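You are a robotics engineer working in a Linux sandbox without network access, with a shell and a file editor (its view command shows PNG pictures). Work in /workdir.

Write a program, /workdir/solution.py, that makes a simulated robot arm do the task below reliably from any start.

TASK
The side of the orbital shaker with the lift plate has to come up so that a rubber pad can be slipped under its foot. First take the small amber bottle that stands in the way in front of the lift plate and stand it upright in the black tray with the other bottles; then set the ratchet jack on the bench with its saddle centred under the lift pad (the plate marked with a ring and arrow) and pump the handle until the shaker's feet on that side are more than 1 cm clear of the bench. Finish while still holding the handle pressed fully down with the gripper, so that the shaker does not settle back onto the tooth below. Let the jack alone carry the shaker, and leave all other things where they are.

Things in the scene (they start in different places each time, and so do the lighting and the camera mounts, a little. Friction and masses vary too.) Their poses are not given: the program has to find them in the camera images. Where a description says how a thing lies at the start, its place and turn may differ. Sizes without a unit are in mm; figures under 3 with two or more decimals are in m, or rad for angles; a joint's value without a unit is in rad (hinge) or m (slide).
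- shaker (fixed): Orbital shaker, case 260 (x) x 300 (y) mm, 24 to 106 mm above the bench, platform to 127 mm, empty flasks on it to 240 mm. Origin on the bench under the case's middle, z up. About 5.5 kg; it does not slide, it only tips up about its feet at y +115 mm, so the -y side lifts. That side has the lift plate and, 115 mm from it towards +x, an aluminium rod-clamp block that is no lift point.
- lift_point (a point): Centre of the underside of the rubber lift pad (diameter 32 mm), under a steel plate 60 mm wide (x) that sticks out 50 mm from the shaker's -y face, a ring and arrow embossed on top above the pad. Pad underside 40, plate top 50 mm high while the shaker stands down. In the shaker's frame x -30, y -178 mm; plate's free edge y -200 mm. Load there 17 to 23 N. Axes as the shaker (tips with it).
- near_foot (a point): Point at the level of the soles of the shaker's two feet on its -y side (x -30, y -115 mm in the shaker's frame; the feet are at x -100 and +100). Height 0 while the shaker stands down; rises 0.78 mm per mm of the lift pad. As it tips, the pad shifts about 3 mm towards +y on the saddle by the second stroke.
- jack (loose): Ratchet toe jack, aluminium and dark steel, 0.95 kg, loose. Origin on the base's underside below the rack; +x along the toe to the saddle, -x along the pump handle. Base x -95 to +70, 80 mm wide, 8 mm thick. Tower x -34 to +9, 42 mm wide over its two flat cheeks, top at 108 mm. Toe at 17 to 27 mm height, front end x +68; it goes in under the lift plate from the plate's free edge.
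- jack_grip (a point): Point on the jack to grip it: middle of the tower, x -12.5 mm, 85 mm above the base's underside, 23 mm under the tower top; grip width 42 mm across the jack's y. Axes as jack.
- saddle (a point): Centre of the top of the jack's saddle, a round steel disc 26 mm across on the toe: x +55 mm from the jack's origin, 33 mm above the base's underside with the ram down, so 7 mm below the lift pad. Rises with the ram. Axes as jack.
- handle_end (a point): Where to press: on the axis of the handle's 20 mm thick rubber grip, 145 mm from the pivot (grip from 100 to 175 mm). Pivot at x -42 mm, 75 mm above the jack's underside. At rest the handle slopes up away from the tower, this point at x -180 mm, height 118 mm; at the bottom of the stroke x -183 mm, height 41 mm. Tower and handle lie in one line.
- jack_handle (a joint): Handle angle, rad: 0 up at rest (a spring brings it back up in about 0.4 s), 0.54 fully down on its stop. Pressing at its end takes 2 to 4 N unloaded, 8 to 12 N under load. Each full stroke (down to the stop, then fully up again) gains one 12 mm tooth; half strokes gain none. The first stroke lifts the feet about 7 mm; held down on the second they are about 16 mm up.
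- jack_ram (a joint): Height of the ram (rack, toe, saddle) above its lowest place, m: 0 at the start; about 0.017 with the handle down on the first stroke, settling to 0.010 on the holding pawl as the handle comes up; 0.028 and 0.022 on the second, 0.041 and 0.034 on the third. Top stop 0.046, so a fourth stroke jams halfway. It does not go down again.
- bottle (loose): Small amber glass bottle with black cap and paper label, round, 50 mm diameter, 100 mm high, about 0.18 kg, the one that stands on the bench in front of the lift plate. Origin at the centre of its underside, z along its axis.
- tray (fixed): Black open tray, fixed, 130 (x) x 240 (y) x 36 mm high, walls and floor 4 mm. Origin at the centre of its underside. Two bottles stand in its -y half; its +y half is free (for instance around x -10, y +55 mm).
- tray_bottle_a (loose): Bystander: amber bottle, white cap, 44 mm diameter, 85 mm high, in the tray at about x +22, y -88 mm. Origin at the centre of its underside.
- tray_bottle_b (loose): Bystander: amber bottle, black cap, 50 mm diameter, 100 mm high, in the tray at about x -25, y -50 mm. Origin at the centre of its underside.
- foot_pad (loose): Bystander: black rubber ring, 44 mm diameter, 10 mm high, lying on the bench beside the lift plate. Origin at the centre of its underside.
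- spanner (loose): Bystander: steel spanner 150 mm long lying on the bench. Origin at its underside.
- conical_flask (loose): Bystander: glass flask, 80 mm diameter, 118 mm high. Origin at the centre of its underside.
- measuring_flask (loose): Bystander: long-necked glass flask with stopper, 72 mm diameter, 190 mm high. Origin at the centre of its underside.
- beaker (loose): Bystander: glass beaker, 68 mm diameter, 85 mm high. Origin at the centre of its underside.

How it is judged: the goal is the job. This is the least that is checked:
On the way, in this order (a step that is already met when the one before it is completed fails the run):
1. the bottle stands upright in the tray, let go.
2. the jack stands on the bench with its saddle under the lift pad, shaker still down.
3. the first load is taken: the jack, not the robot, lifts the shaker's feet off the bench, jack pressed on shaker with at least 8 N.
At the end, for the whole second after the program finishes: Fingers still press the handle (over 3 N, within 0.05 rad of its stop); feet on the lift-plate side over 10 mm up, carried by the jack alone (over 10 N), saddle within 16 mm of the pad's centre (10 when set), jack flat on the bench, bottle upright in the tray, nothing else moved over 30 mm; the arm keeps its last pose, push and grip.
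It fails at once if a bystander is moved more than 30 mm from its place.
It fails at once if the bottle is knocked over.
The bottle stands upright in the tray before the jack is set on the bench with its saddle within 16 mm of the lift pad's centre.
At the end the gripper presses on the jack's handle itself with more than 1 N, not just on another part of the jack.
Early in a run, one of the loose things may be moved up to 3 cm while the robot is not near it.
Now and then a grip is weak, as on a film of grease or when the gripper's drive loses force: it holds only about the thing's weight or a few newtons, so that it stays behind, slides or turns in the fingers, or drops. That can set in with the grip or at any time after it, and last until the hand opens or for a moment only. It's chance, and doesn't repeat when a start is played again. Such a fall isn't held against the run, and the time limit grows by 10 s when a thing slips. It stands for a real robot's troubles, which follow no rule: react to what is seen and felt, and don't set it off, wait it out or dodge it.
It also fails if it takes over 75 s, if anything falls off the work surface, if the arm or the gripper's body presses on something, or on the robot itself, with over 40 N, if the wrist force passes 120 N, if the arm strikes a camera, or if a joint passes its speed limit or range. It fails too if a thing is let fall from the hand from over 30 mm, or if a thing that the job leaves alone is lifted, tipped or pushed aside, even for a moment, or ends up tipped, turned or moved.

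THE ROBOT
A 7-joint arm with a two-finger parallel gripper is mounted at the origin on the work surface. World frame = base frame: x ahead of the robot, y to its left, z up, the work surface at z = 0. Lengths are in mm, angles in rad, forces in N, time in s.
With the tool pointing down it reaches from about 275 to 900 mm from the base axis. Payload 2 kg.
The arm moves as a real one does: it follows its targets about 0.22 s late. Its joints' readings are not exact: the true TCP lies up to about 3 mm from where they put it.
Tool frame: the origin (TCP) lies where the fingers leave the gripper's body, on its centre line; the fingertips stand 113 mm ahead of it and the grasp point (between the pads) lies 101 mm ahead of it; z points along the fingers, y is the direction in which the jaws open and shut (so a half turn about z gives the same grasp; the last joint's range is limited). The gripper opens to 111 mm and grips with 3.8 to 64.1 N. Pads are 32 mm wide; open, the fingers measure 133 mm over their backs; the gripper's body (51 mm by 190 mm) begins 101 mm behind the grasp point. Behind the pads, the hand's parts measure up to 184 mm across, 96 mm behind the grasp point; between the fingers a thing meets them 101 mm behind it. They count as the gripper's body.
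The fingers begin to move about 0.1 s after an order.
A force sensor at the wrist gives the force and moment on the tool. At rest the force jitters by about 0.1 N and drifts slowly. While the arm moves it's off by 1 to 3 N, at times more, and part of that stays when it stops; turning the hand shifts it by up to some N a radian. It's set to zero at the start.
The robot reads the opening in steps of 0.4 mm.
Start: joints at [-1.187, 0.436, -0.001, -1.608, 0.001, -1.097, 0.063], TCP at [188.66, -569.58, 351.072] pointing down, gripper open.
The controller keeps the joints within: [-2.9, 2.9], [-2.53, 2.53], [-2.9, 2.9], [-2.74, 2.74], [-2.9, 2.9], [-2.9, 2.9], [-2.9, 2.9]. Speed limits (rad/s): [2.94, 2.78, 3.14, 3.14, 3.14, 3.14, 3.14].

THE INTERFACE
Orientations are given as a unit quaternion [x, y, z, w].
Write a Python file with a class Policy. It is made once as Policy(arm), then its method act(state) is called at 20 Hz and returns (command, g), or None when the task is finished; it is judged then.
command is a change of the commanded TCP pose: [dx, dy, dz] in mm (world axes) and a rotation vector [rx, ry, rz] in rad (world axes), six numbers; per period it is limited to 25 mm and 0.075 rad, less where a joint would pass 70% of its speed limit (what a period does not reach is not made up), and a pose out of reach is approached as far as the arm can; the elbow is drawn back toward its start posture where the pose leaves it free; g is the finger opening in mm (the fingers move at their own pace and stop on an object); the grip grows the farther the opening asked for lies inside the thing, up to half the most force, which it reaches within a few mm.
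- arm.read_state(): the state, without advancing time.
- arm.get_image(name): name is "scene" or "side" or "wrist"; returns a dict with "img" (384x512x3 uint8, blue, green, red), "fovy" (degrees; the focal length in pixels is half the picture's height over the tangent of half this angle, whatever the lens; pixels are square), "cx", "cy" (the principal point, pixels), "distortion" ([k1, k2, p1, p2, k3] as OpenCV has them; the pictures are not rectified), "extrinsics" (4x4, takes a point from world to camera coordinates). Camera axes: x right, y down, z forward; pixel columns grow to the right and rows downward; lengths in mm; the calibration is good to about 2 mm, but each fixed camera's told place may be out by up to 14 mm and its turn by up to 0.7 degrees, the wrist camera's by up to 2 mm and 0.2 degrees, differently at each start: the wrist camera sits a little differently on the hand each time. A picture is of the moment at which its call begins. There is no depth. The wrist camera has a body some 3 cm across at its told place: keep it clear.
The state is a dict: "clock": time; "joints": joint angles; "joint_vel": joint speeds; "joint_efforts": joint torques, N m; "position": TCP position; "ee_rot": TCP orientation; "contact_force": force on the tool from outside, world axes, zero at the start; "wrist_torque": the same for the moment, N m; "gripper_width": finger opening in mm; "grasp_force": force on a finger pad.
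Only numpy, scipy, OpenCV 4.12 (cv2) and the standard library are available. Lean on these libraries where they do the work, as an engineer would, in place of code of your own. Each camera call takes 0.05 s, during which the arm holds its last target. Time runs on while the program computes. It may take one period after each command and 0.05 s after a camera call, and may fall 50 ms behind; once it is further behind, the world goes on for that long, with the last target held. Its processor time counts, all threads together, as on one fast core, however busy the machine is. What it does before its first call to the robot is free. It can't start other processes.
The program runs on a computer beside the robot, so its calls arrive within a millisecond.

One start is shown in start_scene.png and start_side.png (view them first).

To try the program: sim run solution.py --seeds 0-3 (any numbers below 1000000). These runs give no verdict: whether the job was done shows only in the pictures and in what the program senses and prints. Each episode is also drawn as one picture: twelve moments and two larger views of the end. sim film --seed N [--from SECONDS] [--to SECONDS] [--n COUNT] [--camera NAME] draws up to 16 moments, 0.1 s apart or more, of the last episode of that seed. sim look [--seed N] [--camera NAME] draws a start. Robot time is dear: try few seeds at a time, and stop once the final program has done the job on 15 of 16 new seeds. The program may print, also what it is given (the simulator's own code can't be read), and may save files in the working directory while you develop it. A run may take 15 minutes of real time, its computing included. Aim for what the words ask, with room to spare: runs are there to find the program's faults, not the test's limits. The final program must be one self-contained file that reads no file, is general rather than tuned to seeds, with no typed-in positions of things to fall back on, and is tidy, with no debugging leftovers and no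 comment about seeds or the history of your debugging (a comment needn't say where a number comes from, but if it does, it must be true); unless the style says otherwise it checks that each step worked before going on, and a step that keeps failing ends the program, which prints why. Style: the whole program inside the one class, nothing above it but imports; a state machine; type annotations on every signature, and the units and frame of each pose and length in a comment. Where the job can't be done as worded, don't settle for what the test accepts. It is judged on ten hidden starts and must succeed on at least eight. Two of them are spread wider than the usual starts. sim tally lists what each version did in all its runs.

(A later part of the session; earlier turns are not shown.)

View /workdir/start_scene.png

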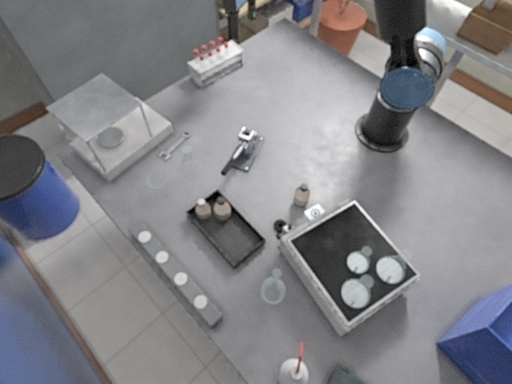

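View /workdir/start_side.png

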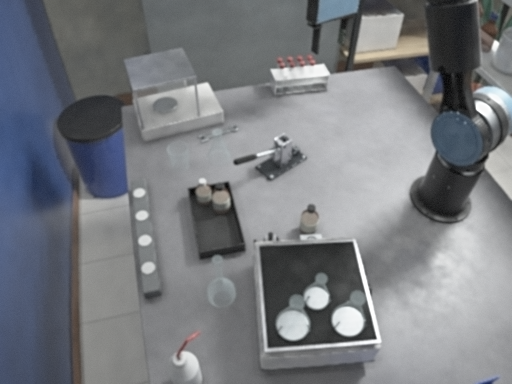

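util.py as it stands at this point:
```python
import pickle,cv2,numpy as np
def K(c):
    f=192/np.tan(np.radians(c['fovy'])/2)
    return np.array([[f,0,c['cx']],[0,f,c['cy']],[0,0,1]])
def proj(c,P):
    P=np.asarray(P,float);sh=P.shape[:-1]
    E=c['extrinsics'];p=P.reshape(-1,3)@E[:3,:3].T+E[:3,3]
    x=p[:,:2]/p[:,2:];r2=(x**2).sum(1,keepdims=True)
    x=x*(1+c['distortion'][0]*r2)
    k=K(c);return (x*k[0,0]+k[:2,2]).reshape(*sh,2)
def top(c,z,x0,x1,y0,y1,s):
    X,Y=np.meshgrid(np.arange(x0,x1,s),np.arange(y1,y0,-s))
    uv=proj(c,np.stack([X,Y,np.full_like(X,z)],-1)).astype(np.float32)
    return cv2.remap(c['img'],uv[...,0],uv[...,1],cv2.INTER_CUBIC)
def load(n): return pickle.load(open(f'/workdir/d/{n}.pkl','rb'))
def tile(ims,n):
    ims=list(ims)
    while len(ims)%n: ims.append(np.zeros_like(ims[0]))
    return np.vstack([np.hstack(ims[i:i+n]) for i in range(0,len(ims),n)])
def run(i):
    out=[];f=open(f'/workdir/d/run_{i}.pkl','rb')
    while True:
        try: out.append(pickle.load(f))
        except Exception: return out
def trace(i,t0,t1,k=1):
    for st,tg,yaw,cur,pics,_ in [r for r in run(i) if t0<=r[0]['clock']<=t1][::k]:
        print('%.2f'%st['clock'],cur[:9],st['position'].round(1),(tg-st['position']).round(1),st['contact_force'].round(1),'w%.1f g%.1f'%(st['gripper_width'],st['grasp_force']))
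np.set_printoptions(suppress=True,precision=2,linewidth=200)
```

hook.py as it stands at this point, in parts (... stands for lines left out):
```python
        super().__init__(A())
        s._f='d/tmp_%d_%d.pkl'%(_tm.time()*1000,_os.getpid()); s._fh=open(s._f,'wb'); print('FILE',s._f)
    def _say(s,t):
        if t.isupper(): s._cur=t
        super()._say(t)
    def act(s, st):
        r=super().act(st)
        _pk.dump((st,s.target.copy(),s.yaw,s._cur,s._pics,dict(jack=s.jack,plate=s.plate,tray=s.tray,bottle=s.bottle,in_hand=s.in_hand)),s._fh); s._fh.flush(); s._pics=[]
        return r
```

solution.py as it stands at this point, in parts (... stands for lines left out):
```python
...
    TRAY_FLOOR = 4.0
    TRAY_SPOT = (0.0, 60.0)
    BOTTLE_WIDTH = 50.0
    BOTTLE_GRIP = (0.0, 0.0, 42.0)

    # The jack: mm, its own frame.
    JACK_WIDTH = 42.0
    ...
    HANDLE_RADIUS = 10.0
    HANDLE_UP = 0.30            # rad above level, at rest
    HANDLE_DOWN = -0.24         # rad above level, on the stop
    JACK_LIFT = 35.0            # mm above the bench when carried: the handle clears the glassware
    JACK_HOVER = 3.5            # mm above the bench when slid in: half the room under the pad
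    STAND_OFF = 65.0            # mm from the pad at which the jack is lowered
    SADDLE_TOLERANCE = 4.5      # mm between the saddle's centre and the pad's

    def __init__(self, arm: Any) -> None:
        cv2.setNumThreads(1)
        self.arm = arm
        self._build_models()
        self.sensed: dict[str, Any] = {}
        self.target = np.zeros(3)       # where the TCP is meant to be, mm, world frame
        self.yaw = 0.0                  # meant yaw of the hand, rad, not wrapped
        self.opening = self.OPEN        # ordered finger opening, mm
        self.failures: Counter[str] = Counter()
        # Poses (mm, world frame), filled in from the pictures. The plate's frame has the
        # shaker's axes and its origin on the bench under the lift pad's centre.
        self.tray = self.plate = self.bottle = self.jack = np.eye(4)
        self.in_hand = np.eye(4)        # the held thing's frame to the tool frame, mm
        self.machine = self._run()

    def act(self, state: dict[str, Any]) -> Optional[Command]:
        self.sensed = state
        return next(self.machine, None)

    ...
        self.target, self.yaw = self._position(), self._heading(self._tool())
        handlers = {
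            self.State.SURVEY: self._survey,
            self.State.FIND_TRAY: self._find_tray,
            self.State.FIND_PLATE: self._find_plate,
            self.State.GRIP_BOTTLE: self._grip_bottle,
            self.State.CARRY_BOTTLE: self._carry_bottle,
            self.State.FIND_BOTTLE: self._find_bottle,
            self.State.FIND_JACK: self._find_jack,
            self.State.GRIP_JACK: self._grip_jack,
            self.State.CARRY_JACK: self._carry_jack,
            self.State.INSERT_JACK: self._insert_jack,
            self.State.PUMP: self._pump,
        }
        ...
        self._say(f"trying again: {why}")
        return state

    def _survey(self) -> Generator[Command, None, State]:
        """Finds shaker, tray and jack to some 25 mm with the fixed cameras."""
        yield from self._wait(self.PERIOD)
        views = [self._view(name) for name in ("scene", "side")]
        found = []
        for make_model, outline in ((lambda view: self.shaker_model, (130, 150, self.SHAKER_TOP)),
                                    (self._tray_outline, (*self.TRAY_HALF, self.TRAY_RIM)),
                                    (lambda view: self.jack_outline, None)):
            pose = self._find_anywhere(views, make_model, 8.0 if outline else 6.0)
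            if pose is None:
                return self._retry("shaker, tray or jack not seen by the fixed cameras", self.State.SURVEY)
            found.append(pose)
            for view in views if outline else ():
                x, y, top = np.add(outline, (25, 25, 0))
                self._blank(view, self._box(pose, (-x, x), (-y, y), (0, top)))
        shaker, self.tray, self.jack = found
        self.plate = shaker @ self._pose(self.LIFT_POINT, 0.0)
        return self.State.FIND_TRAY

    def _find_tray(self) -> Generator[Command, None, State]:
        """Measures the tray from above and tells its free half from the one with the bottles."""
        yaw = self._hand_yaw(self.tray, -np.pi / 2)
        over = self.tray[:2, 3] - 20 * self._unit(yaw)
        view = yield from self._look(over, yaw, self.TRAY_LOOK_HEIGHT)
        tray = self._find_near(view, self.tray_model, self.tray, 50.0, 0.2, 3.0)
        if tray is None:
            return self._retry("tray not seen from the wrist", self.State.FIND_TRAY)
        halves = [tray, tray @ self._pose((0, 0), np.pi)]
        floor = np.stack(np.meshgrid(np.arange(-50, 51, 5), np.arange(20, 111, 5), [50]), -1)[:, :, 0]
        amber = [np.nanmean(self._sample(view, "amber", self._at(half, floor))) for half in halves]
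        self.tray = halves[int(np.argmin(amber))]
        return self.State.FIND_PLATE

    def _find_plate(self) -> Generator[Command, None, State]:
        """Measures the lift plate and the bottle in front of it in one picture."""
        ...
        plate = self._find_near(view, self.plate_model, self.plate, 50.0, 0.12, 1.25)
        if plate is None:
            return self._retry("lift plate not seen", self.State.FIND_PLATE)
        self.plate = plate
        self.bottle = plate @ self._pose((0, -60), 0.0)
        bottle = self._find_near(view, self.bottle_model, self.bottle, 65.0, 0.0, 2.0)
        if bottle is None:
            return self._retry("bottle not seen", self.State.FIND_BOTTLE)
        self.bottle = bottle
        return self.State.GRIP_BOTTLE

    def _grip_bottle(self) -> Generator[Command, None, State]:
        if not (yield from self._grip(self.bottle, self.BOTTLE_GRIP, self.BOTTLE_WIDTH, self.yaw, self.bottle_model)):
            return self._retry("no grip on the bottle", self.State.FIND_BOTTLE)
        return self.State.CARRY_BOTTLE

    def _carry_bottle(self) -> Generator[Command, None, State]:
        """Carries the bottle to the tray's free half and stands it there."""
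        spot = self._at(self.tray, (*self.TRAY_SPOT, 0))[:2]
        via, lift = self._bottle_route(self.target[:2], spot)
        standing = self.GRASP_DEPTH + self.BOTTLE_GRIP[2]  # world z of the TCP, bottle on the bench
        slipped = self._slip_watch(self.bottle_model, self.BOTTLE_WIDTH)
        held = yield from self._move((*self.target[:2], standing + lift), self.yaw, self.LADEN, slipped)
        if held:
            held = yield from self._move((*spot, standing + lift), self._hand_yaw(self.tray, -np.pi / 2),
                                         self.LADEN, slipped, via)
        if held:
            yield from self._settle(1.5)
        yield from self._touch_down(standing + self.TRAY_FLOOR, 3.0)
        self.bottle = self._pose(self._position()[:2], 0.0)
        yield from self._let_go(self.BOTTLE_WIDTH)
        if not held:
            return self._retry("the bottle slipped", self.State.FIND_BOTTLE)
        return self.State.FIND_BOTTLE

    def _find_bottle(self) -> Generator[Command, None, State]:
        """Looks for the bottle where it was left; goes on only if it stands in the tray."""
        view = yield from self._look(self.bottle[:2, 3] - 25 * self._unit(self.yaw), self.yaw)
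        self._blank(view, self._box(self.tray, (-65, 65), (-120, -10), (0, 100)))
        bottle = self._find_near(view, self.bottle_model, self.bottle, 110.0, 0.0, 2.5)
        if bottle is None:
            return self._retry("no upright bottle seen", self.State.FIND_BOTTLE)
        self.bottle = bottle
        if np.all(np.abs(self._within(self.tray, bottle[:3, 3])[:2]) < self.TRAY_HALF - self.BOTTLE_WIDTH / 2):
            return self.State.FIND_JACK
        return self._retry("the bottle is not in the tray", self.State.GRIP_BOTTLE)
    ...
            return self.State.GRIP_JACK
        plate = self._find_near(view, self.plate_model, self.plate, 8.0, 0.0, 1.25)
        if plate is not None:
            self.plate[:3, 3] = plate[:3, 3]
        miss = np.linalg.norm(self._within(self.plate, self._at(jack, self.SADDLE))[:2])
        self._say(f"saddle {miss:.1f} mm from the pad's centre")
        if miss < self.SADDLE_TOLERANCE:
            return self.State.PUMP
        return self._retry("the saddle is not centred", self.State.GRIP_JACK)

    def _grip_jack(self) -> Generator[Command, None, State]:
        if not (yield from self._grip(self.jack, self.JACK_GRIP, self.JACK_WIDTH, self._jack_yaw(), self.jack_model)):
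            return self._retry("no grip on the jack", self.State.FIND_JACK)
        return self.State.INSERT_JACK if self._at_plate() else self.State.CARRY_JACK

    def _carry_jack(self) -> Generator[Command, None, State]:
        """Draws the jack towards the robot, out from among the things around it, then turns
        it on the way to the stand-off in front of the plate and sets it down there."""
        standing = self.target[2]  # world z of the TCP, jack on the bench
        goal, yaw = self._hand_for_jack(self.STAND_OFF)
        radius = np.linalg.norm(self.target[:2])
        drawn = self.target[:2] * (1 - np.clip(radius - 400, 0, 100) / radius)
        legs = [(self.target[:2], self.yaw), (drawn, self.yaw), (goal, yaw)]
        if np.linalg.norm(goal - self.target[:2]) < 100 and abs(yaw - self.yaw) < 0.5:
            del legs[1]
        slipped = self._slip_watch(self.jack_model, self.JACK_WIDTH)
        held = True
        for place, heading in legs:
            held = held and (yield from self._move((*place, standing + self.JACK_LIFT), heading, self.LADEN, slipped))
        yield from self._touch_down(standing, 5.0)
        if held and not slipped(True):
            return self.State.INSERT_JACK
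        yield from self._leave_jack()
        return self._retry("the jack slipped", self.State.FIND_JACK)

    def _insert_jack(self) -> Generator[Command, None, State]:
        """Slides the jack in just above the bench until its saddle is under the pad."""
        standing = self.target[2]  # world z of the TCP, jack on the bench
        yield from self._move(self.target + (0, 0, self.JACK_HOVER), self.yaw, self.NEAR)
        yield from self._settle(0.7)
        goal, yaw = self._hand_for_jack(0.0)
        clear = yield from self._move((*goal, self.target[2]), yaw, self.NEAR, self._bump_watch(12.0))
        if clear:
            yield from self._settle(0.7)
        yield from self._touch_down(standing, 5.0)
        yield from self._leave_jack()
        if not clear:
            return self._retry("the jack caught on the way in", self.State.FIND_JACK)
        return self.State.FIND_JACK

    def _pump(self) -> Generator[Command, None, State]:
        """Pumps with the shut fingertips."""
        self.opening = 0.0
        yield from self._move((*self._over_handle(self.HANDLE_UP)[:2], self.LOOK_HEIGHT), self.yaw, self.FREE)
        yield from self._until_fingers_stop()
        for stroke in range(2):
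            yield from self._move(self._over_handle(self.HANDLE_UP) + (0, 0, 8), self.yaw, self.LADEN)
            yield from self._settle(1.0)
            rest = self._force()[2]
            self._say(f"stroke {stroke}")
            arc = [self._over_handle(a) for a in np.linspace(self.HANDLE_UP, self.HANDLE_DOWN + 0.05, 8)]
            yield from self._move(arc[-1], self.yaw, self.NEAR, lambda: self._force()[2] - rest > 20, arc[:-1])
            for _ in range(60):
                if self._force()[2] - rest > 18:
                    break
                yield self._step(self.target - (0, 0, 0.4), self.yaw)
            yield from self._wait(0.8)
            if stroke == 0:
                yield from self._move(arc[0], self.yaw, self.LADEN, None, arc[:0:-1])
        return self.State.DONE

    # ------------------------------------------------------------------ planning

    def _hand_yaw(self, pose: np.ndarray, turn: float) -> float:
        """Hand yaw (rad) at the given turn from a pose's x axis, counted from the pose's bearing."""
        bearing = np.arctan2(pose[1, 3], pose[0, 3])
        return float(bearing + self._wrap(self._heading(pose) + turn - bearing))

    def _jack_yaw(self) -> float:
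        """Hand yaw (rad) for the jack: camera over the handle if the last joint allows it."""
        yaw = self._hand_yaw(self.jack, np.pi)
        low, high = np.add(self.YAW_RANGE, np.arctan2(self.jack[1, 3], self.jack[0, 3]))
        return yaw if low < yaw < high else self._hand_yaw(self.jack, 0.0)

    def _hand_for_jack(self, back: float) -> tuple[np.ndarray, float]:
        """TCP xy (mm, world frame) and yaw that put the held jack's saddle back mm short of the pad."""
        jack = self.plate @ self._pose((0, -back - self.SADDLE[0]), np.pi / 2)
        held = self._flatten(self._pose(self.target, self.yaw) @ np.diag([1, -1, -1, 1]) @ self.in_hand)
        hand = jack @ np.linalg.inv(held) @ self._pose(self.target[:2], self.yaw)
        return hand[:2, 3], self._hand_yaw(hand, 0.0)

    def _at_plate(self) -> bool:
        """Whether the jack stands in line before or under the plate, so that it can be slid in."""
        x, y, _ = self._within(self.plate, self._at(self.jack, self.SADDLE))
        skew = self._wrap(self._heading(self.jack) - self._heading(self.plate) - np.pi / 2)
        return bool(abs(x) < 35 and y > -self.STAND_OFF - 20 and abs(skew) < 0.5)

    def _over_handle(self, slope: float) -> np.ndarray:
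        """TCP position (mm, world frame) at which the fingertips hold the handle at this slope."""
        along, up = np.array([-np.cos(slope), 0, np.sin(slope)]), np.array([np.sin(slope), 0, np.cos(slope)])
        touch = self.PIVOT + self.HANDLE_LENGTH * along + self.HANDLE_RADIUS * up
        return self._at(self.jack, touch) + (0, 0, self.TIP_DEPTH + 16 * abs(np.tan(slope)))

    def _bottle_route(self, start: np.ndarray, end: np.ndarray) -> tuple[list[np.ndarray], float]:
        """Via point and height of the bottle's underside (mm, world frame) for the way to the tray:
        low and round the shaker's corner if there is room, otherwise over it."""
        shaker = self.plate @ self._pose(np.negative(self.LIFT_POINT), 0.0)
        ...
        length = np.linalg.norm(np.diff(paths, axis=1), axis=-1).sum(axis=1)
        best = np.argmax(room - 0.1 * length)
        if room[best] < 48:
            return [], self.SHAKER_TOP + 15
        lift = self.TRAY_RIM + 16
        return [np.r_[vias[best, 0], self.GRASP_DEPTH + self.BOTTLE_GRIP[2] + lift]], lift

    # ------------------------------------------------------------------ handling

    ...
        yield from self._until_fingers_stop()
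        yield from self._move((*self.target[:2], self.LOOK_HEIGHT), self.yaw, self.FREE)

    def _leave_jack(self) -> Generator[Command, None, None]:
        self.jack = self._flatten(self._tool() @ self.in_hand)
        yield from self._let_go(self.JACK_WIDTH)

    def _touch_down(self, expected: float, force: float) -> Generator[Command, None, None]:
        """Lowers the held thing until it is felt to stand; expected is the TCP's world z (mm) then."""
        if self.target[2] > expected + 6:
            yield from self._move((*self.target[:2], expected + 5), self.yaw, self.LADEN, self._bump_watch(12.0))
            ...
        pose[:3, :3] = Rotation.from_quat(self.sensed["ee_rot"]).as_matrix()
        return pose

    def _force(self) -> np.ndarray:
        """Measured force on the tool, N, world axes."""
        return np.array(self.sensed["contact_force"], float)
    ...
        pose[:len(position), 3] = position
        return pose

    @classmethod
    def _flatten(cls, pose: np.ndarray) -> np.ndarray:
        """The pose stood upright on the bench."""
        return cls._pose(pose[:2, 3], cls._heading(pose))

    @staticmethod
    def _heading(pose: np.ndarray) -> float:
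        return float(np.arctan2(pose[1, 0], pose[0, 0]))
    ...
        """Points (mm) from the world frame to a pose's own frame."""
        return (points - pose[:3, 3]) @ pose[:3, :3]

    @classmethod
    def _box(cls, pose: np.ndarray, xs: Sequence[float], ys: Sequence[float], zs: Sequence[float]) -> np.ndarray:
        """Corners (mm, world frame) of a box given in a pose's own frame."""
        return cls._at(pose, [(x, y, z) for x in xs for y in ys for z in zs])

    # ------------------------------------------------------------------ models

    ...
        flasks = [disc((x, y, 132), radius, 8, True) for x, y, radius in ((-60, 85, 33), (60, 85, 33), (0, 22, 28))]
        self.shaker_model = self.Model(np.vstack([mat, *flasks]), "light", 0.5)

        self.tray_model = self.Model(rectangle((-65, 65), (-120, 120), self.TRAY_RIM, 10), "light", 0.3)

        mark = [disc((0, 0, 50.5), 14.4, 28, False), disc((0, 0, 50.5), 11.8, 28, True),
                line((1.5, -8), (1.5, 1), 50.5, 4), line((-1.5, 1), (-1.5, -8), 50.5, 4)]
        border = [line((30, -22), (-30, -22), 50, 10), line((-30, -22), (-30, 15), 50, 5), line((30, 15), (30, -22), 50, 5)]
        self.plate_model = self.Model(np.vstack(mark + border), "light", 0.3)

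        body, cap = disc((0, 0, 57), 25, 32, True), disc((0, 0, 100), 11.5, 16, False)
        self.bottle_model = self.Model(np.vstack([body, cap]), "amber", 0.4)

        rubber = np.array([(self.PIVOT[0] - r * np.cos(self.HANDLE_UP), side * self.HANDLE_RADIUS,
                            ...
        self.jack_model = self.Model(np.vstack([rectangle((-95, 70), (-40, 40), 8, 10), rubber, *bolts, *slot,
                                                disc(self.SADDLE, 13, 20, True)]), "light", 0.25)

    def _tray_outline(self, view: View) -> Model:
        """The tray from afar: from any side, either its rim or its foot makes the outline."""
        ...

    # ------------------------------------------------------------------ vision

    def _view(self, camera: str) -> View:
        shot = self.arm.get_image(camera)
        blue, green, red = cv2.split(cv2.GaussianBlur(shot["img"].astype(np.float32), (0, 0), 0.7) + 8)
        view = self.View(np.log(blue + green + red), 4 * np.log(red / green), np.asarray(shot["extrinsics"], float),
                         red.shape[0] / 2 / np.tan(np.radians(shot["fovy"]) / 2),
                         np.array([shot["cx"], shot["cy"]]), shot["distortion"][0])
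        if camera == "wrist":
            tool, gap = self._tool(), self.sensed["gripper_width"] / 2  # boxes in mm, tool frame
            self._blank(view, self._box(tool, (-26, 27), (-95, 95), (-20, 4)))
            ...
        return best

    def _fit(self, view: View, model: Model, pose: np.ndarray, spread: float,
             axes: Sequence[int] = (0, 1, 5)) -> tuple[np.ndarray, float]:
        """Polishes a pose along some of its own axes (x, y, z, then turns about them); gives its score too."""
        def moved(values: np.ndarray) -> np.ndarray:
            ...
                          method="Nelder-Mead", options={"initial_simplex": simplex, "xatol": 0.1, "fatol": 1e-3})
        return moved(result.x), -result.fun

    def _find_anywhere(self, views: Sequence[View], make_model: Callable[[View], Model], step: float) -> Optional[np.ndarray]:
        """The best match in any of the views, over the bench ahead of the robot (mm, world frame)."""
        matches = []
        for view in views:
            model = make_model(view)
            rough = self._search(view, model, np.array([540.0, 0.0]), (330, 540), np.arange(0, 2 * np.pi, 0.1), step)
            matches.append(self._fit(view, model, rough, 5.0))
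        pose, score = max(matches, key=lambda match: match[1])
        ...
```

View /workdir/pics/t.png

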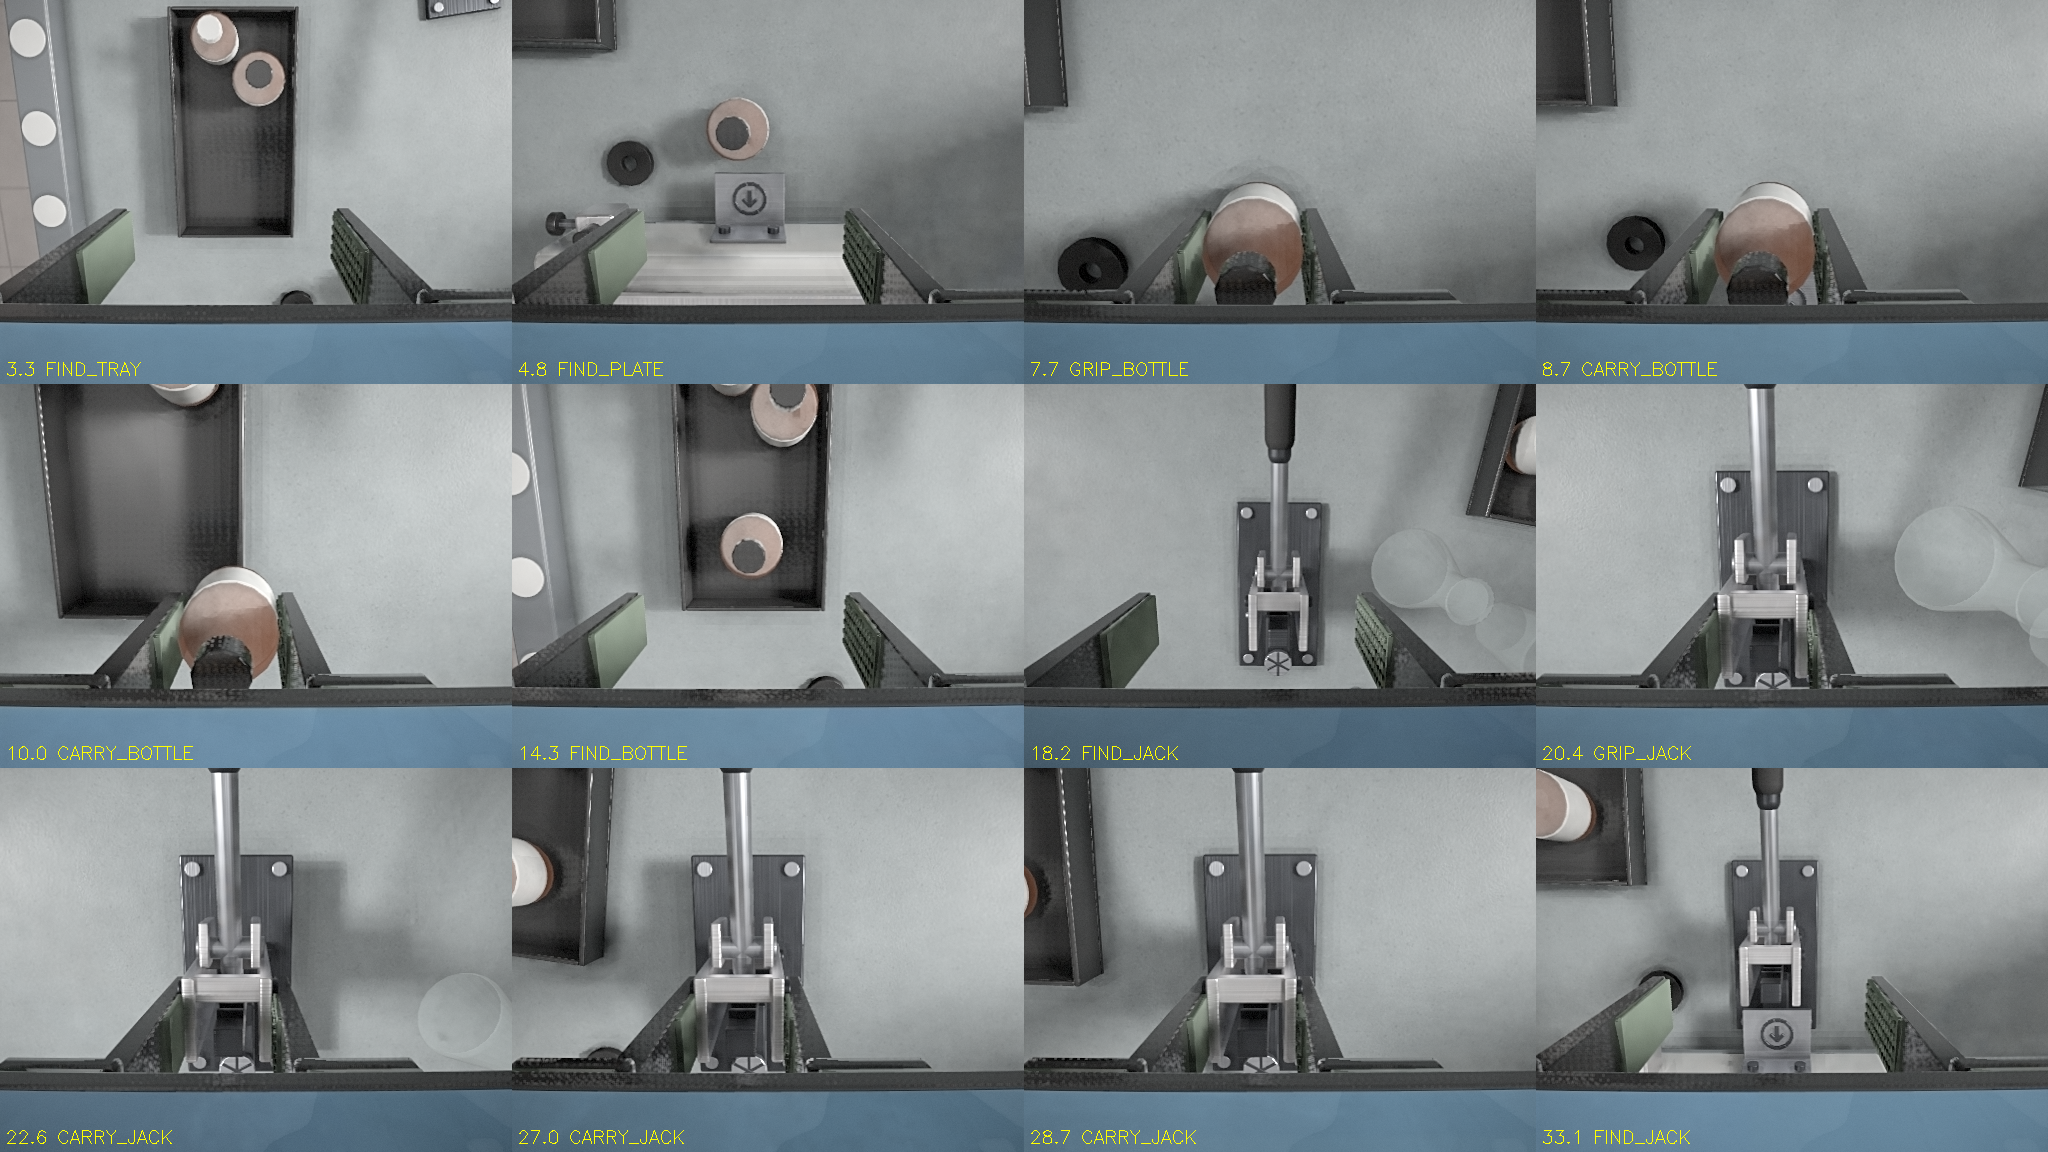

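```bash
cd /workdir; cat > ed.py <<'E'
import re
s=open('solution.py').read()
def rep(a,b):
    global s
    assert s.count(a)==1,(s.count(a),a)
    s=s.replace(a,b)
def fn(name,new):
    """replace a method"""
    global s
    m=re.search(r'^    def %s\(.*?(?=^    (?:def |@|# ---)|\Z)'%name,s,re.S|re.M)
    assert m,name
    s=s[:m.start()]+(new.strip('\n')+'\n\n' if new else '')+s[m.end():]
def save(): open('solution.py','w').write(s.rstrip()+'\n')
E
cat > e1.py <<'E'
from ed import *
fn('_survey','''
    def _survey(self) -> Generator[Command, None, State]:
        """Finds shaker, tray and jack to some 25 mm with the fixed cameras."""
        yield from self._wait(self.PERIOD)
        views = [self._view(name) for name in ("scene", "side")]
        found = []
        # Each thing found is blanked out as a box (half sizes and height, mm, its own frame).
        for name, model, step, (x, y, top) in (("shaker", self.shaker_model, 8.0, (155, 175, self.SHAKER_TOP)),
                                               ("tray", self.tray_outline, 8.0, (85, 140, self.TRAY_RIM)),
                                               ("jack", self.jack_outline, 5.0, (0, 0, 0))):
            pose = self._find_anywhere(views, model, step)
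            if pose is None:
                return self._retry(f"{name} not seen by the fixed cameras", self.State.SURVEY)
            found.append(pose)
            for view in views:
                self._blank(view, self._box(pose, (-x, x), (-y, y), (0, top)))
        shaker, self.tray, self.jack = found
        self.plate = shaker @ self._pose(self.LIFT_POINT, 0.0)
        return self.State.FIND_TRAY
''')
fn('_find_tray','''
    def _find_tray(self) -> Generator[Command, None, State]:
        """Measures the tray from above and tells its free half from the one with the bottles."""
        yaw = self._nearer_yaw(self.tray, np.pi / 2)
        view = yield from self._look(self.tray[:2, 3] - 25 * self._unit(yaw), yaw, self.TRAY_LOOK_HEIGHT)
        tray = self._find_near(view, self.tray_model, self.tray, 50.0, 0.2, 3.0)
        if tray is None:
            return self._retry("tray not seen from the wrist", self.State.FIND_TRAY)
        halves = [tray, tray @ self._pose((0, 0), np.pi)]
        half_area = np.stack(np.meshgrid(np.arange(-50, 51, 5), np.arange(20, 111, 5), [57]), -1)[:, :, 0]
        amber = [np.nanmean(self._sample(view, "amber", self._at(half, half_area))) for half in halves]
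        self.tray = halves[int(np.argmin(amber))]
        return self.State.FIND_PLATE
''')
rep('''        self.plate = plate
        self.bottle = plate''','''        self.plate = plate
        self.berth = self._plan_berth()
        self.bottle = plate''')
fn('_grip_bottle','''
    def _grip_bottle(self) -> Generator[Command, None, State]:
        """Grips the bottle's body, higher up if the fingers would otherwise meet the tray's wall."""
        beside_wall = abs(self._outside_tray(self.bottle[:3, 3])) < 65
        point = (0.0, 0.0, self.BOTTLE_GRIP_HIGH if beside_wall else self.BOTTLE_GRIP)
        if not (yield from self._grip(self.bottle, point, self.BOTTLE_WIDTH, self.yaw)):
            return self._retry("no grip on the bottle", self.State.FIND_BOTTLE)
        return self.State.CARRY_BOTTLE
''')
fn('_carry_bottle','''
    def _carry_bottle(self) -> Generator[Command, None, State]:
        """Carries the bottle to the tray's free half and stands it there. If it slips it is put
        down where it is, or, over the tray's wall, taken on into the tray."""
        standing = self.target[2]  # world z of the TCP, bottle on the bench
        spot = self._at(self.tray, (*self.TRAY_SPOT, 0))[:2]
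        via, lift = self._bottle_route(self.target[:2], spot)
        height, yaw = standing + lift, self._nearer_yaw(self.tray, np.pi / 2)
        slipped = self._slip_watch(self.BOTTLE_MARKS, self.BOTTLE_WIDTH)
        held = yield from self._move((*self.target[:2], height), self.yaw, self.LADEN, slipped)
        held = held and (yield from self._move((*spot, height), yaw, self.LADEN, slipped, [(*via, height)]))
        if not held and self._holding() and self._outside_tray(self.target) < self.BOTTLE_WIDTH / 2 + 8:
            yield from self._move((*spot, height), self.yaw, self.LADEN, None, [(*self.target[:2], height + 20)])
        yield from self._settle(2.0)
        held = held and not slipped()
        floor = self.TRAY_FLOOR if self._outside_tray(self.target) < 0 else 0.0
        yield from self._set_down(standing + floor, 3.0, slipped if held else None)
        self.bottle = self._pose(self._position()[:2], 0.0)
        yield from self._let_go(self.BOTTLE_WIDTH)
        return self.State.FIND_BOTTLE if held else self._retry("the bottle slipped", self.State.FIND_BOTTLE)
''')
rep('(-120, -10), (0, 100)','(-120, -20), (50, 100)')
rep('''        if np.all(np.abs(self._within(self.tray, bottle[:3, 3])[:2]) < self.TRAY_HALF - self.BOTTLE_WIDTH / 2):''','''        if self._outside_tray(bottle[:3, 3]) < -self.BOTTLE_WIDTH / 2:''')
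fn('_grip_jack','''
    def _grip_jack(self) -> Generator[Command, None, State]:
        """Grips the jack's tower and notes how the jack sits in the hand."""
        if not (yield from self._grip(self.jack, self.JACK_GRIP, self.JACK_WIDTH, self._jack_yaw())):
            return self._retry("no grip on the jack", self.State.FIND_JACK)
        self.jack, _ = self._fit(self._view("wrist"), self.jack_model, self.jack, 1.2)
        self.in_hand = np.linalg.inv(self._hand()) @ self.jack
        return self.State.INSERT_JACK if self._at_plate() else self.State.CARRY_JACK
''')
fn('_carry_jack','''
    def _carry_jack(self) -> Generator[Command, None, State]:
        """Draws the jack towards the robot, out from among the things around it, turns it there
        and stands it in line in front of the plate."""
        standing = self.target[2]  # world z of the TCP, jack on the bench
        start = self.target[:2]
        goal, yaw = self._hand_for_jack(self.STAND_OFF)
        legs = [(start, self.yaw)]
        if np.linalg.norm(goal - start) > 100 or abs(yaw - self.yaw) > 0.5:
            reach = np.linalg.norm(start)
            drawn = start * (1 - np.clip(reach - self.TURNING_REACH, 0, 100) / reach)
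            legs.append((drawn, self.yaw))
            if abs(yaw - self.yaw) > 0.5:
                legs.append((0.3 * drawn + 0.7 * goal, yaw))
        legs.append((goal, yaw))
        slipped = self._slip_watch(self.JACK_MARKS, self.JACK_WIDTH)
        held = True
        for place, heading in legs:
            held = held and (yield from self._move((*place, standing + self.JACK_LIFT), heading, self.LADEN, slipped))
        yield from self._set_down(standing, 4.0, slipped if held else None)
        if held and not slipped():
            return self.State.INSERT_JACK
        yield from self._leave_jack()
        return self._retry("the jack slipped", self.State.FIND_JACK)
''')
fn('_insert_jack','''
    def _insert_jack(self) -> Generator[Command, None, State]:
        """Slides the jack in just above the bench until its saddle is under the pad."""
        standing = self.target[2]  # world z of the TCP, jack on the bench
        slipped = self._slip_watch(self.JACK_MARKS, self.JACK_WIDTH)
        yield from self._move(self.target + (0, 0, self.JACK_HOVER), self.yaw, self.NEAR)
        yield from self._settle(0.7)
        goal, yaw = self._hand_for_jack(0.0)
        bumped = self._bump_watch(12.0)
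        clear = yield from self._move((*goal, self.target[2]), yaw, self.NEAR, lambda: bumped() or slipped())
        if clear:
            yield from self._settle(0.7)
        yield from self._set_down(standing, 4.0)
        yield from self._leave_jack()
        if not clear:
            return self._retry("the jack slipped or caught on the way in", self.State.FIND_JACK)
        return self.State.FIND_JACK
''')
fn('_pump','''
    def _pump(self) -> Generator[Command, None, State]:
        """One stroke with the shut fingertips. Without a tooth gained the saddle meets the pad only
        late in the stroke, so a load felt half way down shows that this stroke lifts high enough."""
        self.opening = 0.0
        above = self._over_handle(self.HANDLE_UP) + (0, 0, 8)
        if self.strokes == 0:
            yield from self._move((*above[:2], self.LOOK_HEIGHT), self.yaw, self.FREE)
        yield from self._move(above, self.yaw, self.LADEN)
        yield from self._settle(1.0)
        rest = self._force()[2]
        felt: list[tuple[float, float]] = []  # world z of the TCP (mm), push (N)

        def blocked() -> bool:
            felt.append((self._position()[2], self._force()[2] - rest))
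            return felt[-1][1] > self.PUSH_LIMIT

        arc = [self._over_handle(slope) for slope in np.linspace(self.HANDLE_UP, self.HANDLE_DOWN + 0.035, 8)]
        on_stop = yield from self._move(arc[-1], self.yaw, self.NEAR, blocked, arc[:-1])
        on_stop = on_stop and (yield from self._press_on_stop(rest))
        self.strokes += on_stop
        half_way = [push for z, push in felt if abs(z - self._over_handle(0.05)[2]) < 8]
        load = float(np.median(half_way)) if half_way else 0.0
        self._say(f"push {load:.1f} N half way down, {self._force()[2] - rest:.1f} N at the bottom")
        if on_stop and self.strokes >= 2 and load > self.LOADED_PUSH:
            return self.State.DONE
        if self.strokes >= self.MOST_STROKES:
            self._say("giving up: the jack does not take the shaker's weight")
            return self.State.FAILED
        yield from self._move(above, self.yaw, self.LADEN, None, [point for point in arc[::-1] if point[2] > self.target[2]])
        yield from self._wait(0.4)
        if on_stop:
            return self.State.PUMP
        yield from self._move((*above[:2], self.LOOK_HEIGHT), self.yaw, self.FREE)
        return self._retry("the handle did not reach its stop", self.State.FIND_JACK)

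    def _press_on_stop(self, rest: float) -> Generator[Command, None, bool]:
        """Creeps down until the push (N above the reading at rest) shows the handle's stop, and
        steadies it there; says if that worked."""
        lowest = self._over_handle(self.HANDLE_DOWN)[2] - 12  # world z of the TCP
        pushes = []
        while len(pushes) < 3 or min(pushes[-3:]) < self.STOP_PUSH:
            pushes.append(self._force()[2] - rest)
            if self.target[2] < lowest:
                return False
            yield self._step(self.target - (0, 0, 0.35 if pushes[-1] < self.STOP_PUSH else 0.0), self.yaw)
        for _ in range(12):
            excess = self._force()[2] - rest - self.HOLD_PUSH
            yield self._step(self.target + (0, 0, np.clip(0.015 * excess, -0.2, 0.2)), self.yaw)
        return bool(self._force()[2] - rest > self.STOP_PUSH)
''')
rep('''        if miss < self.SADDLE_TOLERANCE:''','''        if miss < self.SADDLE_TOLERANCE or self.strokes > 0:  # a loaded jack is not moved again''')
fn('_jack_yaw','''
    def _nearer_yaw(self, pose: np.ndarray, turn: float) -> float:
        """That hand yaw (rad), or the one a half turn from it, whichever is nearer the present."""
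        return min((self._hand_yaw(pose, turn), self._hand_yaw(pose, turn + np.pi)), key=lambda yaw: abs(yaw - self.yaw))

    def _jack_yaw(self) -> float:
        """Hand yaw (rad) for the jack: camera over the handle if the last joint allows it."""
        yaw = self._hand_yaw(self.jack, np.pi)
        low, high = np.add(self.YAW_RANGE, np.arctan2(self.jack[1, 3], self.jack[0, 3]))
        return yaw if low < yaw < high else self._hand_yaw(self.jack, 0.0)

    def _outside_tray(self, points: np.ndarray) -> Any:
        """How far points (mm, world frame) lie outside the tray's walls, mm; negative inside."""
        return (np.abs(self._within(self.tray, points)[..., :2]) - self.TRAY_HALF).max(axis=-1)

    def _plan_berth(self) -> np.ndarray:
        """The jack's pose (mm, world frame) with its saddle under the pad: square to the plate, or
        skewed just enough for its base and its handle to clear the tray."""
        # Points on the jack's centre line (mm, its own frame), back to where they lie at the
        # stand-off, and the room in mm that the base or the pressed handle needs about them.
        spine = np.array([(x, 0.0, 0.0) for x in range(0, -281, -20)])
        needs = np.where(spine[:, 0] > -170, 55.0, 35.0)
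        berths = [self.plate @ self._pose((0, 0), np.pi / 2 + skew) @ self._pose((-self.SADDLE[0], 0), 0.0)
                  for skew in sorted(np.linspace(-0.35, 0.35, 15), key=abs)]
        return max(berths, key=lambda berth: min(0.0, (self._outside_tray(self._at(berth, spine)) - needs).min()))
''')
fn('_hand_for_jack','''
    def _hand_for_jack(self, back: float) -> tuple[np.ndarray, float]:
        """TCP xy (mm, world frame) and yaw (rad) that put the held jack back mm short of its berth."""
        hand = self.berth @ self._pose((-back, 0), 0.0) @ np.linalg.inv(self.in_hand)
        return hand[:2, 3], self._hand_yaw(hand, 0.0)
''')
fn('_at_plate','''
    def _at_plate(self) -> bool:
        """Whether the jack stands in line before or under the plate, so that it can be slid in."""
        x, y, _ = self._within(self.berth, self.jack[:3, 3])
        skew = self._wrap(self._heading(self.jack) - self._heading(self.berth))
        return bool(x > -self.STAND_OFF - 20 and abs(y) < 35 and abs(skew) < 0.5)
''')
rep('''            self.plate[:3, 3] = plate[:3, 3]
''','''            self.berth[:3, 3] += plate[:3, 3] - self.plate[:3, 3]
            self.plate = plate
''')
rep('''self.TIP_DEPTH + 16 * abs(np.tan(slope)))''','''self.TIP_DEPTH + 8 * abs(np.tan(slope)))''')
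rep('tuple[list[np.ndarray], float]:\n        """Via point and height','tuple[np.ndarray, float]:\n        """Via point (xy) and height')
rep('''            return [], self.SHAKER_TOP + 15
        lift = self.TRAY_RIM + 16
        return [np.r_[vias[best, 0], self.GRASP_DEPTH + self.BOTTLE_GRIP[2] + lift]], lift
''','''            return start, self.SHAKER_TOP + 15
        return vias[best, 0], self.TRAY_RIM + 18
''')
fn('_grip','''
    def _grip(self, pose: np.ndarray, point: Sequence[float], width: float, yaw: float) -> Generator[Command, None, bool]:
        """Grips a thing of this width (mm) from above at a point (mm, its own frame); says if it holds it."""
        goal = self._at(pose, point) + (0, 0, self.GRASP_DEPTH)
        self.opening = width + 30
        yield from self._move((*goal[:2], self.LOOK_HEIGHT - 25), yaw, self.FREE)
        yield from self._settle(2.0)
        if (yield from self._move(goal, yaw, self.LADEN, self._bump_watch(15.0))):
            yield from self._settle(1.0)
            self.opening = 0.0
            yield from self._until_fingers_stop()
            if abs(self.sensed["gripper_width"] - width) < 4:
                return True
        yield from self._let_go(width)
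        return False

    def _holding(self) -> bool:
        """Whether anything keeps the fingers from shutting."""
        return bool(self.sensed["gripper_width"] > 15)
''')
fn('_leave_jack','''
    def _leave_jack(self) -> Generator[Command, None, None]:
        """Lets the jack go and notes where to look for it."""
        self.jack = self._hand() @ self.in_hand
        yield from self._let_go(self.JACK_WIDTH)
''')
fn('_touch_down','''
    def _set_down(self, expected: float, touch: float,
                  slipped: Optional[Callable[[], bool]] = None) -> Generator[Command, None, None]:
        """Lowers what is held until the force rises by touch (N); expected is the TCP's world z (mm)
        then. Most of the way is gone fast only while a slip test shows the thing in its place."""
        if slipped is not None:
            yield from self._move((*self.target[:2], expected + 4), self.yaw, self.LADEN, slipped)
        yield from self._wait(0.3)
        rest = self._force()[2]
        while self._holding() and self._force()[2] - rest < touch and self.target[2] > expected - 7:
            yield self._step(self.target - (0, 0, 0.8 if self.target[2] > expected + 6 else 0.4), self.yaw)
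        yield self._step((*self.target[:2], self._position()[2] + 0.4), self.yaw)
        yield from self._wait(0.15)
''')
fn('_slip_watch','''
    def _slip_watch(self, marks: Sequence[Sequence[float]], width: float) -> Callable[[], bool]:
        """A test for the held thing having left its place in the fingers: the opening is no longer
        its width (mm), or the wrist picture around its marks (mm, tool frame) has shifted."""
        half, play = 14, 10  # pixels: a patch's half size, and how far it is looked for
        view = self._view("wrist", hide_hand=False)
        pixels = self._project(view, self._at(self._tool(), marks)).tolist()
        patches = [cv2.getRectSubPix(view.light, (2 * half + 1,) * 2, pixel) for pixel in pixels]
        last_look = self.sensed["clock"]
        gone = False

        def slipped() -> bool:
            nonlocal last_look, gone
            gone = gone or abs(self.sensed["gripper_width"] - width) > 4
            if not gone and self.sensed["clock"] - last_look > 0.17:
                last_look = self.sensed["clock"]
                light = self._view("wrist", hide_hand=False).light
                moved = []
                for pixel, patch in zip(pixels, patches):
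                    around = cv2.getRectSubPix(light, (2 * (half + play) + 1,) * 2, pixel)
                    _, likeness, _, corner = cv2.minMaxLoc(cv2.matchTemplate(around, patch, cv2.TM_CCOEFF_NORMED))
                    moved.append(likeness < 0.4 or np.hypot(corner[0] - play, corner[1] - play) > 4.5)
                    self._dbg.append((round(likeness, 2), corner[0] - play, corner[1] - play))
                gone = sum(moved) > len(moved) / 2
            return gone

        return slipped
''')
rep('''    def _force(self)''','''    def _hand(self) -> np.ndarray:
        """The hand frame: an upright pose on the bench under the TCP with the hand's measured yaw."""
        return self._pose(self._position()[:2], self._heading(self._tool()))

    def _force(self)''')
s=__import__('ed').s
rep('''    @classmethod
    def _flatten(cls, pose: np.ndarray) -> np.ndarray:
        """The pose stood upright on the bench."""
        return cls._pose(pose[:2, 3], cls._heading(pose))

''','')
fn('_tray_outline','')
rep('''self.TRAY_RIM, 10), "light", 0.3)
''','''self.TRAY_RIM, 10), "light", 0.3)
        rim_and_foot = [rectangle((-65, 65), (-120, 120), z, 25) for z in (self.TRAY_RIM, 0)]
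        self.tray_outline = self.Model(np.vstack(rim_and_foot), "light", 0.3)
''')
rep('def _view(self, camera: str) -> View:\n','def _view(self, camera: str, hide_hand: bool = True) -> View:\n        """Takes a picture and prepares it for matching."""\n')
rep('if camera == "wrist":','if camera == "wrist" and hide_hand:')
rep('make_model: Callable[[View], Model], step','model: Model, step')
rep('            model = make_model(view)\n','')
rep('"amber", 0.4)','"amber", 0.3)')
rep('''    BOTTLE_GRIP = (0.0, 0.0, 42.0)
''','''    BOTTLE_GRIP = 42.0          # height of the grip
    BOTTLE_GRIP_HIGH = 53.0     # the same with the fingertips above the tray's rim
''')
rep('''    JACK_LIFT = 35.0            # mm above the bench when carried: the handle clears the glassware
''','''    JACK_LIFT = 42.0            # mm above the bench when carried: the handle clears the glassware
    TURNING_REACH = 400.0       # mm from the robot's axis: the jack is drawn in no nearer than this
''')
rep('STAND_OFF = 65.0 ','STAND_OFF = 60.0 ')
rep('''the saddle's centre and the pad's

''','''the saddle's centre and the pad's

    # Places watched for slip, mm, tool frame: the cap's edge; two base bolts and the tower's top.
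    BOTTLE_MARKS = ((13.0, 0.0, 55.0),)
    JACK_MARKS = ((72.5, -30.0, 176.0), (72.5, 30.0, 176.0), (18.0, 15.0, 78.0))

    # Pushes on the handle, N.
    LOADED_PUSH = 5.8           # between that of an idle and of a loaded stroke
    STOP_PUSH = 16.0            # more than any stroke needs
    HOLD_PUSH = 20.0            # kept on the stop; well short of tipping the jack
    PUSH_LIMIT = 24.0           # before the stop, this means that something is in the way
    MOST_STROKES = 3            # a fourth would jam

''')
rep('''        self.tray = self.plate = self.bottle = self.jack = np.eye(4)
        self.in_hand = np.eye(4)        # the held thing's frame to the tool frame, mm
''','''        self.tray = self.plate = self.bottle = self.jack = np.eye(4)
        self.berth = np.eye(4)          # where the jack is to stand, mm, world frame
        self.in_hand = np.eye(4)        # the held jack's pose, mm, hand frame
        self.strokes = 0                # strokes that reached the stop
        self._dbg = []
''')
save()
E
python3 e1.py && python3 - <<'E'
s=open('/workdir/hook.py').read()
s=s.replace("""        if t.isupper(): s._cur=t
""","""        if t.isupper():
            s._cur=t
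            if getattr(s,'_dbg',None):
                a=np.array(s._dbg); print('      watch n',len(a),'min like',a[:,0].min(),'max shift',np.abs(a[:,1:]).max(0),'last',a[-3:].tolist()); s._dbg.clear()
""").replace("""        r=super().act(st)
""","""        r=super().act(st)
        if r is None:
            s.arm.get_image('scene'); s.arm.get_image('side'); s.arm.get_image('wrist')
""")
open('/workdir/hook.py','w').write(s)
E
cat > ts.py <<'E'
from util import *
import solution,time,sys
class A:
    def get_image(s,n): return s.d[n]
for i in range(36):
    a=A();a.d=load(f'start_{i}');p=solution.Policy(a);p.sensed=a.d['st'];o=[]
    p._say=lambda t:o.append(t.strip())
    t=time.time();list(p._survey())
    p.berth=p._plan_berth()
    b=p._at(p.plate,(0,-60,0))[:2]
    if np.cos(p._heading(p.tray))<0: p.tray=p.tray@p._pose((0,0),np.pi)
    via,l=p._bottle_route(b,p._at(p.tray,(0,60,0))[:2])
    print(i,o,'%.2f'%(time.time()-t),'skew %.2f'%(p._heading(p.berth)-p._heading(p.plate)-np.pi/2),l)
E
OMP_NUM_THREADS=1 python3 ts.py
```

```text
0 ['any 0.94 [537.2 287.7] 1.7', 'any 0.69 [ 699.4 -118.7] -0.8', 'any 0.72 [ 460.  -361.5] -80.5'] 0.37 skew 0.00 54.0
1 ['any 0.89 [507.3 307.5] 9.8', 'any 0.68 [659.3 -89.2] 178.1', 'any 0.63 [ 407.6 -371. ] 165.3'] 0.34 skew -0.05 54.0
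2 ['any 0.93 [488.3 287. ] 0.8', 'any 0.63 [731.6  49.9] 178.7', 'any 0.79 [ 476.4 -248.4] 110.7'] 0.34 skew 0.00 142.0
3 ['any 0.90 [463.1 338.2] 7.0', 'any 0.70 [659.9 -29. ] 178.2', 'any 0.67 [ 411.3 -294.5] -138.5'] 0.35 skew 0.00 54.0
4 ['any 0.95 [505.4 250.6] -4.8', 'any 0.55 [685.  -75.9] -0.3', 'any 0.84 [ 418.6 -248.8] 81.9'] 0.34 skew 0.00 54.0
5 ['any 0.94 [475.3 153.3] 1.4', 'any 0.43 [706.8 -41.3] 179.9', 'any 0.79 [ 412.4 -294.3] 122.9'] 0.36 skew 0.00 142.0
6 ['any 0.89 [378.7 330.8] 24.0', 'any 0.66 [677.8 -97.2] -1.0', 'any 0.77 [ 473.6 -279.6] 177.2'] 0.35 skew 0.00 54.0
7 ['any 0.91 [527.5 346.9] 4.2', 'any 0.67 [718.3 -33.9] 1.7', 'any 0.81 [ 478.5 -341.8] -100.1'] 0.35 skew 0.00 54.0
8 ['any 0.95 [539.8 246.4] -15.6', 'any 0.48 [685.7 -96.1] -0.5', 'any 0.66 [ 355.4 -370.9] 125.1'] 0.35 skew 0.00 54.0
9 ['any 0.94 [478. 285.] 7.8', 'any 0.52 [638.9 -70.2] -178.3', 'any 0.79 [ 386.1 -348.6] 139.6'] 0.37 skew 0.00 54.0
10 ['any 0.92 [534.5 271.3] -3.5', 'any 0.48 [ 688.6 -100. ] 1.2', 'any 0.74 [ 396.8 -277.1] 99.5'] 0.37 skew 0.00 54.0
11 ['any 0.96 [522. 322.] -13.5', 'any 0.65 [726.8 -62.1] -0.0', 'any 0.86 [ 398.2 -250.9] 67.0'] 0.37 skew 0.00 54.0
12 ['any 0.95 [540.7 290.2] -11.9', 'any 0.61 [ 682.4 -139.5] 177.1', 'any 0.63 [ 471.2 -418.7] -105.2'] 0.35 skew 0.00 54.0
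13 ['any 0.98 [520.7 252.9] 8.2', 'any 0.67 [ 699.8 -146.9] 179.7', 'any 0.82 [ 450.2 -324.5] 88.0'] 0.35 skew 0.00 54.0
14 ['any 0.93 [454.2 161.1] 7.1', 'any 0.63 [ 699.9 -189.5] 179.5', 'any 0.81 [ 387.9 -290.7] 104.0'] 0.35 skew 0.00 54.0
15 ['any 0.95 [534.4 266.5] 5.8', 'any 0.57 [685.5 -88.9] 1.3', 'any 0.76 [ 440.3 -323.7] -118.5'] 0.36 skew 0.00 54.0
16 ['any 0.95 [577.4 305.2] -22.5', 'any 0.61 [ 697.5 -119.4] 177.2', 'any 0.79 [ 475.1 -255.6] 35.0'] 0.37 skew 0.00 54.0
17 ['any 0.95 [497.3 298.3] 6.5', 'any 0.67 [698.  -42.8] 1.7', 'any 0.81 [ 460.4 -342.4] 79.7'] 0.38 skew 0.00 54.0
18 ['any 0.90 [407.8 353.8] 8.0', 'any 0.63 [691.8 -58.2] 0.2', 'any 0.79 [ 479.7 -218.3] 86.2'] 0.37 skew 0.00 54.0
19 ['any 0.97 [459.6 339.1] -0.9', 'any 0.61 [682.7   5.4] 2.4', 'any 0.81 [ 418.2 -421.2] -80.5'] 0.38 skew 0.00 54.0
20 ['any 0.93 [509.  339.8] 12.7', 'any 0.68 [ 723.7 -159.2] 177.3', 'any 0.75 [ 390.6 -387.2] -93.1'] 0.40 skew 0.00 54.0
21 ['any 0.93 [533.8 352.7] -10.0', 'any 0.65 [699.7   5.3] -1.6', 'any 0.76 [ 458.  -275.8] -83.2'] 0.39 skew 0.00 54.0
22 ['any 0.93 [521.8 278. ] -4.6', 'any 0.53 [704.5 -76.2] 1.9', 'any 0.58 [ 360.9 -343.6] 125.2'] 0.38 skew 0.00 54.0
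23 ['any 0.97 [465.4 256.6] 18.2', 'any 0.70 [704. -99.] 1.7', 'any 0.74 [ 425.  -274.1] 130.7'] 0.36 skew 0.00 54.0
24 ['any 0.96 [483.  322.4] 13.1', 'any 0.64 [ 706.2 -113.2] 176.9', 'any 0.78 [ 417.2 -269.6] 166.9'] 0.37 skew 0.00 54.0
25 ['any 0.92 [409.8 264. ] 23.0', 'any 0.57 [692.4 -69.1] 178.2', 'any 0.86 [ 497.4 -309.3] 82.0'] 0.38 skew 0.00 54.0
26 ['any 0.95 [414.8 296.5] 13.7', 'any 0.57 [ 676.2 -111.3] 177.7', 'any 0.76 [ 384.8 -283.7] 121.2'] 0.37 skew 0.00 54.0
27 ['any 0.96 [396.3 286.4] 26.9', 'any 0.58 [699.3   8.1] 178.8', 'any 0.75 [ 339.9 -333.5] -151.6'] 0.39 skew 0.00 54.0
28 ['any 0.93 [485.4 217.1] 18.6', 'any 0.56 [ 654.2 -104.9] 176.9', 'any 0.74 [ 380.6 -274.1] -154.1'] 0.38 skew -0.25 54.0
29 ['any 0.96 [484.5 205.8] 9.4', 'any 0.58 [ 694.3 -126.1] 2.0', 'any 0.77 [ 512.3 -459.9] -80.1'] 0.37 skew 0.00 54.0
30 ['any 0.97 [488.  269.1] 0.2', 'any 0.60 [ 708.3 -126.4] 0.7', 'any 0.70 [ 453.4 -395. ] -148.3'] 0.38 skew 0.00 54.0
31 ['any 0.97 [401.6 233.2] 16.6', 'any 0.65 [673.5 -63.1] 1.2', 'any 0.87 [ 511.6 -260.2] 81.6'] 0.36 skew 0.00 54.0
32 ['any 0.95 [379.7 349.7] 11.8', 'any 0.70 [701.  -79.5] 178.9', 'any 0.78 [ 427.2 -402.5] -70.9'] 0.35 skew 0.00 54.0
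33 ['any 0.95 [422.1 206. ] 11.1', 'any 0.60 [709.7 -12.1] -1.3', 'any 0.67 [ 366.1 -377.2] 135.5'] 0.35 skew 0.00 54.0
34 ['any 0.90 [455.2 347.3] -5.0', 'any 0.52 [ 667.6 -165. ] 0.1', 'any 0.64 [ 380.  -332.3] 122.1'] 0.41 skew 0.00 54.0
35 ['any 0.96 [606.7 238.9] -9.8', 'any 0.59 [ 691.3 -131.9] -3.1', 'any 0.77 [ 325.1 -344.3] 147.1'] 0.44 skew 0.00 54.0
```

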